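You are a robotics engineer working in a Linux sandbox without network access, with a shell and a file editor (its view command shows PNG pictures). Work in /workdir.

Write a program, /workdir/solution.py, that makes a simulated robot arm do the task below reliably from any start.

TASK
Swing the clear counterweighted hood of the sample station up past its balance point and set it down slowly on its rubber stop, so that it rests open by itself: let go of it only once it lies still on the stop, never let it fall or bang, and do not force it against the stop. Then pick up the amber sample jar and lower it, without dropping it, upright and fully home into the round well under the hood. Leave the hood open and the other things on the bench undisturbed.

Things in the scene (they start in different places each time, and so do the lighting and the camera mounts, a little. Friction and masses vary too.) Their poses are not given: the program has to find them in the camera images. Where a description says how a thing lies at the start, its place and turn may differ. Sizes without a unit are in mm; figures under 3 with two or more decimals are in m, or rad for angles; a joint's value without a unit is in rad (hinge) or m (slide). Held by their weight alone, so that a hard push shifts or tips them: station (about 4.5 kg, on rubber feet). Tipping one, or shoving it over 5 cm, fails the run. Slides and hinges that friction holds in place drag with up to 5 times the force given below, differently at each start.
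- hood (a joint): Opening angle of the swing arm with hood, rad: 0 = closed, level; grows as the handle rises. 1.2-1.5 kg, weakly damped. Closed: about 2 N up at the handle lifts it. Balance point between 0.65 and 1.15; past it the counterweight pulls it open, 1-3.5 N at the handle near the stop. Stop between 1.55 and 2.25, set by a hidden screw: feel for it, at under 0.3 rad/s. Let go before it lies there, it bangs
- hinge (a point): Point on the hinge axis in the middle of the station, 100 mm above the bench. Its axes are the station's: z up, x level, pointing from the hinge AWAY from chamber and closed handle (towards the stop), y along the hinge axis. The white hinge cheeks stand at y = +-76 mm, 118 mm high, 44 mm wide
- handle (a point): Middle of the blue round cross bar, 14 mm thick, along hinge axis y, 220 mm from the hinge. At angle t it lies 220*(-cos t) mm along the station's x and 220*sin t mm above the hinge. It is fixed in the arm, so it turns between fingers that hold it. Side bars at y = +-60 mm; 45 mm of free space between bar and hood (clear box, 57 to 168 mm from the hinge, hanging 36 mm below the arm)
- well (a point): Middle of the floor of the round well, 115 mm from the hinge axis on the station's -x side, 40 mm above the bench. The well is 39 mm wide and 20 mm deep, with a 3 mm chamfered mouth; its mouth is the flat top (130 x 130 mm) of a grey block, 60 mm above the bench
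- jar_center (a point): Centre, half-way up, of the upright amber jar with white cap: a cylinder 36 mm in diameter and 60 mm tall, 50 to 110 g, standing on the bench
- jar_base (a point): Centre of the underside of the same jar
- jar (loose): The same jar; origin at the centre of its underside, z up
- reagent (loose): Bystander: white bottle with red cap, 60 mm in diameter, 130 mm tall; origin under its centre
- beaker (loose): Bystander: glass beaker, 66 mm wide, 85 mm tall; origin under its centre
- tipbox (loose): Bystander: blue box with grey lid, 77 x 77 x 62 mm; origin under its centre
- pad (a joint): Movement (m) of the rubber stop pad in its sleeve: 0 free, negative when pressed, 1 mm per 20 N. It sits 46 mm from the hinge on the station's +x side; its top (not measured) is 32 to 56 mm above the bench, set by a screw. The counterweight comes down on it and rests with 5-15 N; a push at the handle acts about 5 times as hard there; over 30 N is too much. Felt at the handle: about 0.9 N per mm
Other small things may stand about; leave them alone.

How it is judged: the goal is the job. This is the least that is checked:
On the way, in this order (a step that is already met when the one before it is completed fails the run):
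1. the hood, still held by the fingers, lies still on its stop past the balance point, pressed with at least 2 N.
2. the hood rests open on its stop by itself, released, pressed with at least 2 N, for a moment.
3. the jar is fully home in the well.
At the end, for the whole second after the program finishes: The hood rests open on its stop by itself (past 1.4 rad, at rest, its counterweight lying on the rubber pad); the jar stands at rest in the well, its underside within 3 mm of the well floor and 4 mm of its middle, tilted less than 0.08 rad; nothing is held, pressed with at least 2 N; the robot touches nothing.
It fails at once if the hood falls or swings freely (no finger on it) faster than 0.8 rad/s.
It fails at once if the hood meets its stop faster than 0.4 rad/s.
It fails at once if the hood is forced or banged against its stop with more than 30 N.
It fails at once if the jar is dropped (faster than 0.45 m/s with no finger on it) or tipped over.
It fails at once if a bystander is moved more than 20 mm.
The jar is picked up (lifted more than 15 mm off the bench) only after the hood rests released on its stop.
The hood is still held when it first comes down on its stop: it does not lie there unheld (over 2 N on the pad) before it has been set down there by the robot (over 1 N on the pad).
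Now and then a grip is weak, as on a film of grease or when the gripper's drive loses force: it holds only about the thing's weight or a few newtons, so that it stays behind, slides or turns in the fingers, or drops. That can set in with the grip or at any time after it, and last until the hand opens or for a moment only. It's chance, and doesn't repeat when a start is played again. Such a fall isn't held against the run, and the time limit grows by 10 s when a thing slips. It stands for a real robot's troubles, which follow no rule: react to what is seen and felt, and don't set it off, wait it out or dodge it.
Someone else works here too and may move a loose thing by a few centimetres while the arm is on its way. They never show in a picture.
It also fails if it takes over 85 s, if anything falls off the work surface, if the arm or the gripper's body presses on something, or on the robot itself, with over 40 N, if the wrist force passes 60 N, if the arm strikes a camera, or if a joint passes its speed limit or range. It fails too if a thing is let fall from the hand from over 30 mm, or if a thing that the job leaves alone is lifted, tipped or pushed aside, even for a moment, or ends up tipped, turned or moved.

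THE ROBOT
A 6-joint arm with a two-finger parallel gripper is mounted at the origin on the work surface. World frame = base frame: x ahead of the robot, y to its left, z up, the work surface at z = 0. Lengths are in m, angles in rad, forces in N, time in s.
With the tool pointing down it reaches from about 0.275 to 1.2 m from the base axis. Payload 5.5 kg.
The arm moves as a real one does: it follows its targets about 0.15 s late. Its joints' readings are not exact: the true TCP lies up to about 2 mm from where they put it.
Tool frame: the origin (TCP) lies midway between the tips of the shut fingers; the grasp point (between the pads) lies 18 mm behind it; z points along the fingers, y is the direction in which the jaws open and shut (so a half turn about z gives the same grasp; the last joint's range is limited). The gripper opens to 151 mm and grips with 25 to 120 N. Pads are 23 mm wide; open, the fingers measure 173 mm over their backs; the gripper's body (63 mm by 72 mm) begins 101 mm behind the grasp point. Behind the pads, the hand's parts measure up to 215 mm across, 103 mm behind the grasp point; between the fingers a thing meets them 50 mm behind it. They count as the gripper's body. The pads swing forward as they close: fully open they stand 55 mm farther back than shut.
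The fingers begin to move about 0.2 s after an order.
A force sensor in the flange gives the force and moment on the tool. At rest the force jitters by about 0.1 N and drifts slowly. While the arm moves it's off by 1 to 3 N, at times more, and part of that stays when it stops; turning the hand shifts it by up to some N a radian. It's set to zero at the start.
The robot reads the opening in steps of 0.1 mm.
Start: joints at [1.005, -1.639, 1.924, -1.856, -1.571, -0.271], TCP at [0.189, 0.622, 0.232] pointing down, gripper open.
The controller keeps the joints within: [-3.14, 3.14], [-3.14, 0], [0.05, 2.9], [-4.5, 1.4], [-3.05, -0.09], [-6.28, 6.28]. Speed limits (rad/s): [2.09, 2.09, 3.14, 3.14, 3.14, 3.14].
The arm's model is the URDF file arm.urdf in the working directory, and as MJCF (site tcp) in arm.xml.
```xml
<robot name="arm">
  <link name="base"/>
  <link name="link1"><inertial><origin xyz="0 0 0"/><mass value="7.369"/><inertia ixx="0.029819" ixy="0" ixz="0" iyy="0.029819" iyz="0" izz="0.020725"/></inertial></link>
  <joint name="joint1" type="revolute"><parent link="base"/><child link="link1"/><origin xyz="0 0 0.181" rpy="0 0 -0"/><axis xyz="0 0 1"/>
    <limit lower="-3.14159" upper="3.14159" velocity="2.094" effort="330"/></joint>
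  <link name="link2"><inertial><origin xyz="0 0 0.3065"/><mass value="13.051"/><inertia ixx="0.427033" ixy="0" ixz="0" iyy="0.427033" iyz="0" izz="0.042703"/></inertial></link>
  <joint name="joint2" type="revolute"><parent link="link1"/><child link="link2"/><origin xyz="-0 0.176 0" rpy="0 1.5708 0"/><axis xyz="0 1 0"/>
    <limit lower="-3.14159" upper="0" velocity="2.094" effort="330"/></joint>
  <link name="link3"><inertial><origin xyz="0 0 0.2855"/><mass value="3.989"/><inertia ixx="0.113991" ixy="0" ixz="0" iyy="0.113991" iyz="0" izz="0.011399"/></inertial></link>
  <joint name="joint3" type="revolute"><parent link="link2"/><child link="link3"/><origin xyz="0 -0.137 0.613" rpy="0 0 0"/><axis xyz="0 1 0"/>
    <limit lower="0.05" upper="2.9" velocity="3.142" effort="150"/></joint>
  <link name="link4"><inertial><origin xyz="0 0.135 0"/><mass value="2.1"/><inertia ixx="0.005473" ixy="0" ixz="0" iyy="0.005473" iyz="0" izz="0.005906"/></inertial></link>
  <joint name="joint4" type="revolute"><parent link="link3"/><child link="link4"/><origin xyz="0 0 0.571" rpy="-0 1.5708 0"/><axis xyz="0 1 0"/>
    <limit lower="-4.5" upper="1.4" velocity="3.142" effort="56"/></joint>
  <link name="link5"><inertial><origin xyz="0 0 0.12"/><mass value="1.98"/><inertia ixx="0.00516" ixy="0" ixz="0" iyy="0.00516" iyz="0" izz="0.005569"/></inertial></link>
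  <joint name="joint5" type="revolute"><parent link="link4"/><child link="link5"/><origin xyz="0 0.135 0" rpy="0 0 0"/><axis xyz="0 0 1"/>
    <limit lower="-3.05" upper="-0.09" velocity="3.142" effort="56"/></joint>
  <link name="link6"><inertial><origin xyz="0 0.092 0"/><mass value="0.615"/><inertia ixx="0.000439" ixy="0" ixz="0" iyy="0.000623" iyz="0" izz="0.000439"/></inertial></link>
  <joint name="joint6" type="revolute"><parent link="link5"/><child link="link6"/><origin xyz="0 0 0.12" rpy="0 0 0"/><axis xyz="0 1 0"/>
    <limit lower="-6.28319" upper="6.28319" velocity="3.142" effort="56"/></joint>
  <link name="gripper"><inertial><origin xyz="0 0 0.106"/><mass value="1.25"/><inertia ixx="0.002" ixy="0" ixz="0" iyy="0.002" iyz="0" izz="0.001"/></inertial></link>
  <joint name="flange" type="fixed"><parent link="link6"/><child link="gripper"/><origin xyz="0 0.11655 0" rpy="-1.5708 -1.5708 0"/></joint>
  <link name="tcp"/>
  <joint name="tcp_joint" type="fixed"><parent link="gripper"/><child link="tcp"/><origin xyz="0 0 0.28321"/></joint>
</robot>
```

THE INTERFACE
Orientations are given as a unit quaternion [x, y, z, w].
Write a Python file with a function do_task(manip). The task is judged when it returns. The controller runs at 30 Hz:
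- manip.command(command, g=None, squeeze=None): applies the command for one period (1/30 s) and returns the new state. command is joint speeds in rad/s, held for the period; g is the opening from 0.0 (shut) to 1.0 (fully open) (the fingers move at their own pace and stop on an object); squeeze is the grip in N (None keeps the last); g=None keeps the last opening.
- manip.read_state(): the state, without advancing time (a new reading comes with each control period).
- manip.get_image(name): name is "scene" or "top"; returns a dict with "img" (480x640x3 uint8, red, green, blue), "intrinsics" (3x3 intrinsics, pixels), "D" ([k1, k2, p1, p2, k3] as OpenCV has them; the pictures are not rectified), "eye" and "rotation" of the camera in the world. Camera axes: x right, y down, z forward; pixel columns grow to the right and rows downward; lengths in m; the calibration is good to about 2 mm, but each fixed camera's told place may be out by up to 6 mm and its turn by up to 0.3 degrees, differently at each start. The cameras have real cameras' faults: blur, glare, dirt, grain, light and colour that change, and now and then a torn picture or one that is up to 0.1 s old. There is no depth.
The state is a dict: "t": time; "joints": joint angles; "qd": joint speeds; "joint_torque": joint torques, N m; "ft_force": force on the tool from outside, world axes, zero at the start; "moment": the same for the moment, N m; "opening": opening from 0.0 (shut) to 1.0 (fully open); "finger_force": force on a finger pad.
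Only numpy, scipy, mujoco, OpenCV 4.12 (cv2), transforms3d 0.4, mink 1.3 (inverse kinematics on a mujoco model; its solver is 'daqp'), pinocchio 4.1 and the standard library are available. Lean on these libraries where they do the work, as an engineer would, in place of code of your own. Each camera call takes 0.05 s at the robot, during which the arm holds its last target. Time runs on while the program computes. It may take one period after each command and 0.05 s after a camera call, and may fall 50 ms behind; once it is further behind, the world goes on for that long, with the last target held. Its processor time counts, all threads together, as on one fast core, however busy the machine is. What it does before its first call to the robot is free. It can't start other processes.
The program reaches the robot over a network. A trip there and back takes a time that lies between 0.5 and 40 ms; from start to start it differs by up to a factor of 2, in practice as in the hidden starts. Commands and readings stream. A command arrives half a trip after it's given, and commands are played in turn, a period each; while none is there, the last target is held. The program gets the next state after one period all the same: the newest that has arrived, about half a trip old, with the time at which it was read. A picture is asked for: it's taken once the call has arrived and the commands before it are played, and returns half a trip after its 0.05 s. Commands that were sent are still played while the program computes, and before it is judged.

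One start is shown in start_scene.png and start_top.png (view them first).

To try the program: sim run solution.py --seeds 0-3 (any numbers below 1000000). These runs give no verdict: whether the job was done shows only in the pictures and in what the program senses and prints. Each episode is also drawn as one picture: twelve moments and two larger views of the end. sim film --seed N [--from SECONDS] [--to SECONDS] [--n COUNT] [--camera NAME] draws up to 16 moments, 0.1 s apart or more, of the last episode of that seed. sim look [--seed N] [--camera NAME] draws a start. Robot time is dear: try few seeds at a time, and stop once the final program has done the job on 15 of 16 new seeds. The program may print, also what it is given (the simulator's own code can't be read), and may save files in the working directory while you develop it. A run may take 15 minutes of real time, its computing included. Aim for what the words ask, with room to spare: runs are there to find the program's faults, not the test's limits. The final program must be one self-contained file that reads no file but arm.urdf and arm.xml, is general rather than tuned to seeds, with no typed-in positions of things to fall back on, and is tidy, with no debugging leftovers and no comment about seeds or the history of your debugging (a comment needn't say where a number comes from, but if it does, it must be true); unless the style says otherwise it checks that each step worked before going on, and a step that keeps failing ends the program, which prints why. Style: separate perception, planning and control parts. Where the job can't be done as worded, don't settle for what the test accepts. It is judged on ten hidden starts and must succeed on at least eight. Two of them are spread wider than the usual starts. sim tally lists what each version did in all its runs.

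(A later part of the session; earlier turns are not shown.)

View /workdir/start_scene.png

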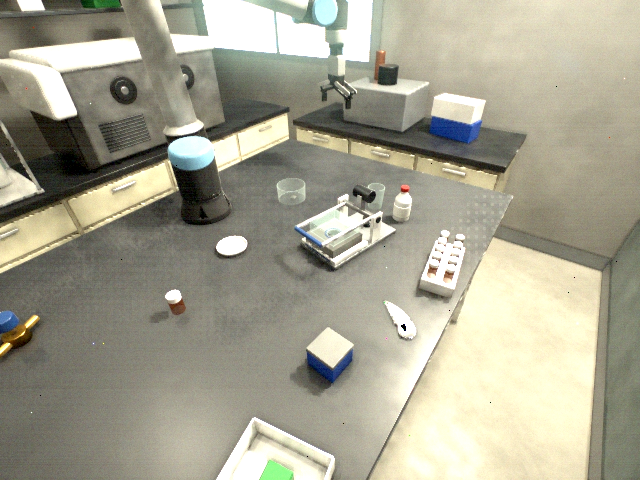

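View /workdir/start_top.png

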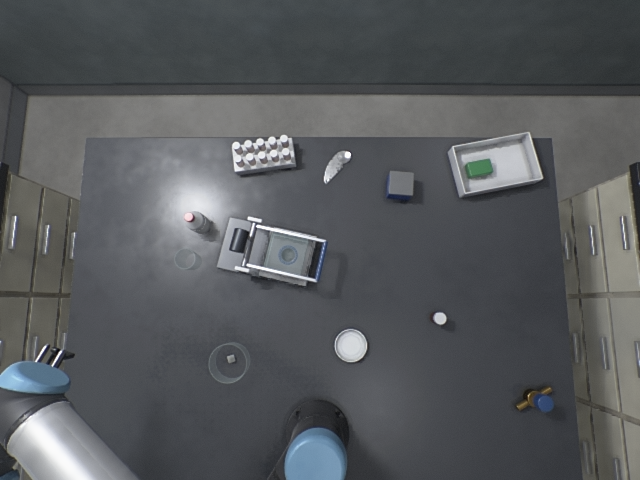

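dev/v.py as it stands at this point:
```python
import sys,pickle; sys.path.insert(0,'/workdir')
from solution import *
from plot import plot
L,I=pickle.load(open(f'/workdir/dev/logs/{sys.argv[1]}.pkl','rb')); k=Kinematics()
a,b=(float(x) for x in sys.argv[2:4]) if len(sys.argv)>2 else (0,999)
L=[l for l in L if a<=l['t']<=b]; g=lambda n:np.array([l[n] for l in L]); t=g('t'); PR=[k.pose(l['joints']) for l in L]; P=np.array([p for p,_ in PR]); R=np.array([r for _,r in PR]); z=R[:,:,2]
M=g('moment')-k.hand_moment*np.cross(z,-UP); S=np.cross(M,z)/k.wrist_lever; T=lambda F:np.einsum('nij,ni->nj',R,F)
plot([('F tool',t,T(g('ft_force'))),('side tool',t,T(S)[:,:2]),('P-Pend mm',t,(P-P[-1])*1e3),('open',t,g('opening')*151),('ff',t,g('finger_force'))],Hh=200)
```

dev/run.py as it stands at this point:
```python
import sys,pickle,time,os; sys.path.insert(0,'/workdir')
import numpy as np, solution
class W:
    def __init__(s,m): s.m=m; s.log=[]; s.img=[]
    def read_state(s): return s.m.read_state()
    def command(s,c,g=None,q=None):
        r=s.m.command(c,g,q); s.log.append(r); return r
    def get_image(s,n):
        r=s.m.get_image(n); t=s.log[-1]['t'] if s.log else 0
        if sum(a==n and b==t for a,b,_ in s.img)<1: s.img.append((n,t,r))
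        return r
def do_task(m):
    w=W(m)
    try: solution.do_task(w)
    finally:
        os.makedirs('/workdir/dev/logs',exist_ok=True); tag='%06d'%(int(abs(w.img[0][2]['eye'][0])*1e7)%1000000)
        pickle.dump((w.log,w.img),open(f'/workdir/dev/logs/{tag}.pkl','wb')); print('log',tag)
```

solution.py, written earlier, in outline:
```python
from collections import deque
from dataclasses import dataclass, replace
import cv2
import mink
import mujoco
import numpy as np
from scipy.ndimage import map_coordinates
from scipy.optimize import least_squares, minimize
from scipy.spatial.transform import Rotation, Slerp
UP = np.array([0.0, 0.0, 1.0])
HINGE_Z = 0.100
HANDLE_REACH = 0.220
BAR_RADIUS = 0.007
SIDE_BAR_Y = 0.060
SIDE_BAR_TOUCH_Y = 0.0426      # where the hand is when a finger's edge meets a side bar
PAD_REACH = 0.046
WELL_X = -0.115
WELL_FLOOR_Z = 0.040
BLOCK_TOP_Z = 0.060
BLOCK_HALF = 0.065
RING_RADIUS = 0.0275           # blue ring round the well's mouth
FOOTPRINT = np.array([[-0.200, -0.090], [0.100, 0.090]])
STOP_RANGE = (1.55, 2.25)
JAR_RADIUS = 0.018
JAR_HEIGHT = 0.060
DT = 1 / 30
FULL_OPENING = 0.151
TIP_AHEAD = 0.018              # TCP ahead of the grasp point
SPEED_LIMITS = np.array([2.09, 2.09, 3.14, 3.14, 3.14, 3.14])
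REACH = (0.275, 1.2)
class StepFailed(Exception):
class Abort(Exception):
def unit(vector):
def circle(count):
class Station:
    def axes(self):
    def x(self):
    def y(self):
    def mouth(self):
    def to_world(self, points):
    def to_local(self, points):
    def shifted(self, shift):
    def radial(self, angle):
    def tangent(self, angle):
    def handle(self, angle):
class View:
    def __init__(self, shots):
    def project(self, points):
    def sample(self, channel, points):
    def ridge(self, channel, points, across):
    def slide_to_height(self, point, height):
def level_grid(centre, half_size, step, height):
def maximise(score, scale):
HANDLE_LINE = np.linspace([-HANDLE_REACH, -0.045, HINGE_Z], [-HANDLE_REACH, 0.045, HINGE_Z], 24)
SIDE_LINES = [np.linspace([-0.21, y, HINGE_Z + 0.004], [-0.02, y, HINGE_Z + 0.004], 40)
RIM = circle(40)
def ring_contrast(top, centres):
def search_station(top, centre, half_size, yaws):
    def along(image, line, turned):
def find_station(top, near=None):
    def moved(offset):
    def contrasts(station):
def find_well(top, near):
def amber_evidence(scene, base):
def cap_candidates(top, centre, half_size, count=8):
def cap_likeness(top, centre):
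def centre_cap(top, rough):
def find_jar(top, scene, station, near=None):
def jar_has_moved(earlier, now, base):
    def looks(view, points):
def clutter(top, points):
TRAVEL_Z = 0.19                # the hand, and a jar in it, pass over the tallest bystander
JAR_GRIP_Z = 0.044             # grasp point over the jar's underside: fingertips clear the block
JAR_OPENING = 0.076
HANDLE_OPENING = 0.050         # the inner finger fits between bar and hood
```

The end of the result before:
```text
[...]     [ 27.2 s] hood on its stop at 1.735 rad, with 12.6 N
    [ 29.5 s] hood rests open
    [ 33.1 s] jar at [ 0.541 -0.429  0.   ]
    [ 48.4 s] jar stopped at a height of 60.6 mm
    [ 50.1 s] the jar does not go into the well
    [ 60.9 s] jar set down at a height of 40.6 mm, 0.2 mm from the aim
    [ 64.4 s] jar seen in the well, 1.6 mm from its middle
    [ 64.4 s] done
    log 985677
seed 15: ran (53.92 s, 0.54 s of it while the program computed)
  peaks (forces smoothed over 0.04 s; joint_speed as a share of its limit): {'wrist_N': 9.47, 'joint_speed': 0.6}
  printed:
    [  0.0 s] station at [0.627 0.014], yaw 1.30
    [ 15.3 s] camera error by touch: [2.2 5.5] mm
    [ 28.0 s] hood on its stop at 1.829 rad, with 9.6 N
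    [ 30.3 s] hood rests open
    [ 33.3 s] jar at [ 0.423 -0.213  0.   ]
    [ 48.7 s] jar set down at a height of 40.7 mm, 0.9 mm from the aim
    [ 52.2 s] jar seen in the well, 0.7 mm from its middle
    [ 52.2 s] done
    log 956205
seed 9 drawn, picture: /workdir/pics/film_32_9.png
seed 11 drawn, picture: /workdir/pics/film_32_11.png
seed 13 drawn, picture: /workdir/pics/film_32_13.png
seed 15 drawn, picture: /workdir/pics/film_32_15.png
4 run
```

```bash
cd /workdir; python dev/v.py 985677 22 30; sim run dev/run.py --seeds 0-2,4-6 2>&1 | grep -v drawn
```

View /tmp/p.png

```text
seed 0: ran (52.83 s, 0.58 s of it while the program computed)
  peaks (forces smoothed over 0.04 s; joint_speed as a share of its limit): {'wrist_N': 9.29, 'joint_speed': 0.8}
  printed:
    [  0.0 s] station at [0.5   0.112], yaw 1.27
    [ 15.1 s] camera error by touch: [6.3 3.5] mm
    [ 25.9 s] hood on its stop at 1.692 rad, with 12.3 N
    [ 28.2 s] hood rests open
    [ 31.2 s] jar at [ 0.528 -0.243  0.   ]
    [ 47.6 s] jar set down at a height of 40.6 mm, 0.1 mm from the aim
    [ 51.1 s] jar seen in the well, 1.1 mm from its middle
    [ 51.1 s] done
    log 057078
seed 1: ran (57.35 s, 0.57 s of it while the program computed)
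  peaks (forces smoothed over 0.04 s; joint_speed as a share of its limit): {'wrist_N': 9.86, 'joint_speed': 0.75}
  printed:
    [  0.0 s] station at [0.476 0.165], yaw 1.83
    [ 15.3 s] camera error by touch: [-3.2 11. ] mm
    [ 29.7 s] hood on its stop at 1.953 rad, with 10.8 N
    [ 32.0 s] hood rests open
    [ 35.5 s] jar at [ 0.413 -0.256  0.   ]
    [ 52.0 s] jar set down at a height of 40.6 mm, 0.2 mm from the aim
    [ 55.6 s] jar seen in the well, 0.8 mm from its middle
    [ 55.6 s] done
    log 882017
seed 2: ran (68.23 s, 0.53 s of it while the program computed)
  peaks (forces smoothed over 0.04 s; joint_speed as a share of its limit): {'wrist_N': 9.81, 'joint_speed': 0.64}; upsets: ['station was moved 19 mm at 44.8 s']
  printed:
    [  0.0 s] station at [0.642 0.094], yaw 1.33
    [ 15.4 s] camera error by touch: [8.2 0.9] mm
    [ 27.6 s] hood on its stop at 1.792 rad, with 11.4 N
    [ 29.9 s] hood rests open
    [ 33.5 s] jar at [ 0.394 -0.219  0.   ]
    [ 49.6 s] jar stopped at a height of 60.7 mm
    [ 51.3 s] the jar does not go into the well
    [ 62.8 s] jar set down at a height of 40.8 mm, 0.2 mm from the aim
    [ 66.5 s] jar seen in the well, 1.2 mm from its middle
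    [ 66.5 s] done
    log 996311
seed 4: ran (51.0 s, 0.53 s of it while the program computed)
  peaks (forces smoothed over 0.04 s; joint_speed as a share of its limit): {'wrist_N': 6.69, 'joint_speed': 0.6}
  printed:
    [  0.0 s] station at [0.636 0.184], yaw 1.31
    [ 13.6 s] camera error by touch: [-3.3 -0.7] mm
    [ 25.9 s] hood on its stop at 1.802 rad, with 9.3 N
    [ 28.2 s] hood rests open
    [ 32.5 s] jar at [ 0.488 -0.386  0.   ]
    [ 34.5 s] the jar has been moved
    [ 37.2 s] jar at [ 0.488 -0.386  0.   ]
    [ 39.1 s] the jar has been moved
    [ 41.8 s] jar at [ 0.488 -0.386  0.   ]
    [ 43.6 s] the jar has been moved
    [ 46.4 s] jar at [ 0.488 -0.386  0.   ]
    [ 48.2 s] the jar has been moved
    [ 49.7 s] giving up: after 4 tries, the jar has been moved
    log 892578
seed 5: ran (59.32 s, 0.52 s of it while the program computed)
  peaks (forces smoothed over 0.04 s; joint_speed as a share of its limit): {'wrist_N': 9.32, 'joint_speed': 0.6}
  printed:
    [  0.0 s] station at [0.58 0.04], yaw 1.43
    [ 14.7 s] camera error by touch: [0.4 1.8] mm
    [ 31.5 s] hood on its stop at 2.112 rad, with 8.8 N
    [ 33.8 s] hood rests open
    [ 37.6 s] jar at [ 0.492 -0.4    0.   ]
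    [ 54.1 s] jar set down at a height of 40.6 mm, 0.5 mm from the aim
    [ 57.6 s] jar seen in the well, 1.0 mm from its middle
    [ 57.6 s] done
    log 981550
seed 6: ran (48.38 s, 0.61 s of it while the program computed)
  peaks (forces smoothed over 0.04 s; joint_speed as a share of its limit): {'wrist_N': 7.84, 'joint_speed': 0.61}
  printed:
    [  0.0 s] station at [0.553 0.155], yaw 1.48
    [ 14.2 s] camera error by touch: [-0.6  0.1] mm
    [ 23.9 s] hood on its stop at 1.620 rad, with 10.1 N
    [ 26.2 s] hood rests open
    [ 29.9 s] jar at [ 0.493 -0.341  0.   ]
    [ 31.7 s] the jar has been moved
    [ 34.5 s] jar at [ 0.493 -0.341  0.   ]
    [ 36.4 s] the jar has been moved
    [ 39.1 s] jar at [ 0.493 -0.341  0.   ]
    [ 41.0 s] the jar has been moved
    [ 43.7 s] jar at [ 0.493 -0.341  0.   ]
    [ 45.6 s] the jar has been moved
    [ 47.1 s] giving up: after 4 tries, the jar has been moved
    log 253217
6 run
```

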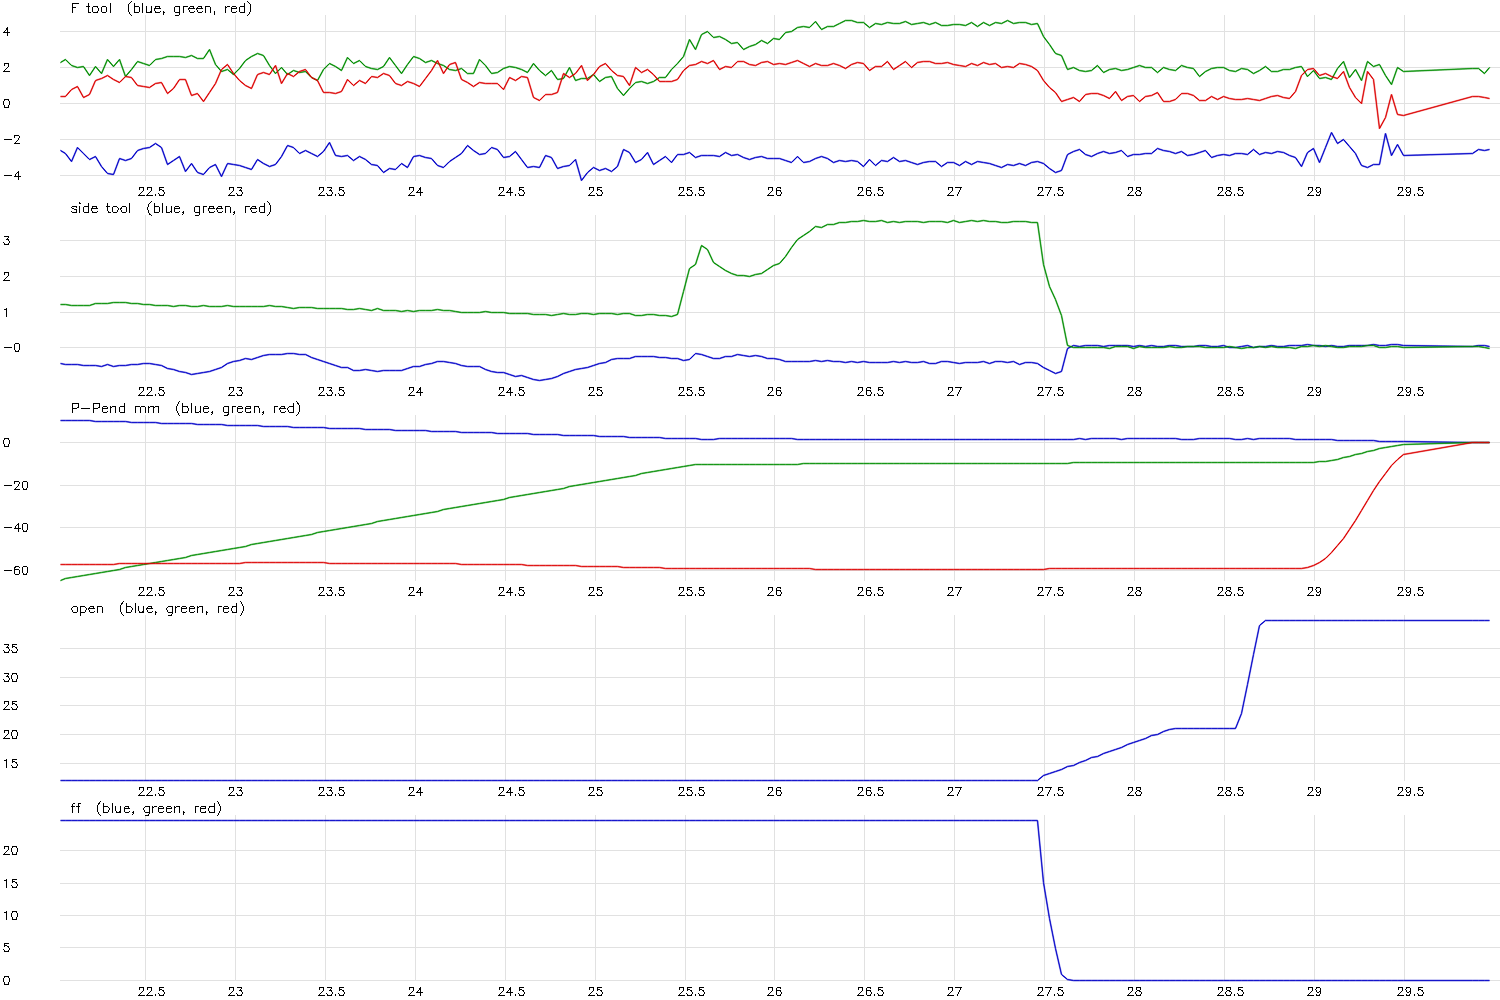

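```bash
cd /workdir; cat > dev/t3.py <<'E'
import sys,pickle,glob; sys.path.insert(0,'/workdir')
from solution import *
cases=[]
for f in sorted(glob.glob('dev/logs/*.pkl')):
    try: L,I=pickle.load(open(f,'rb'))
    except Exception: continue
    if len(I)>30 or sum(n=='scene' for n,_,_ in I)<4 or I[0][1]==I[1][1]: continue
    sc=[i for i,x in enumerate(I) if x[0]=='scene']; st=find_station(View([I[0][2]]))
    top=View([I[sc[1]-1][2]]); a=View([I[sc[1]][2]]); b=View([I[sc[2]][2]])
    cases.append((f,find_jar(top,a,st),a,b,I[sc[1]][2]['img'],I[sc[2]][2]['img']))
if __name__=='__main__':
    rows=[]
    for f,base,a,b,ia,ib in cases:
        u=tuple(float(x) for x in a.project(base+.04*UP)); rows.append(np.hstack([cv2.resize(cv2.getRectSubPix(i,(70,70),u),None,fx=3,fy=3,interpolation=cv2.INTER_CUBIC) for i in(ia,ib)])); print(f)
    rows+=[rows[0]*0]*(-len(rows)%4)
    cv2.imwrite('/tmp/b.png',np.vstack([np.hstack(rows[i:i+4]) for i in range(0,len(rows),4)])[:,:,::-1])
E
python dev/t3.py
```

View /tmp/b.png

```text
dev/logs/057078.pkl
dev/logs/224891.pkl
dev/logs/253217.pkl
dev/logs/882017.pkl
dev/logs/892578.pkl
dev/logs/951634.pkl
dev/logs/956205.pkl
dev/logs/981550.pkl
dev/logs/985677.pkl
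dev/logs/996311.pkl
```

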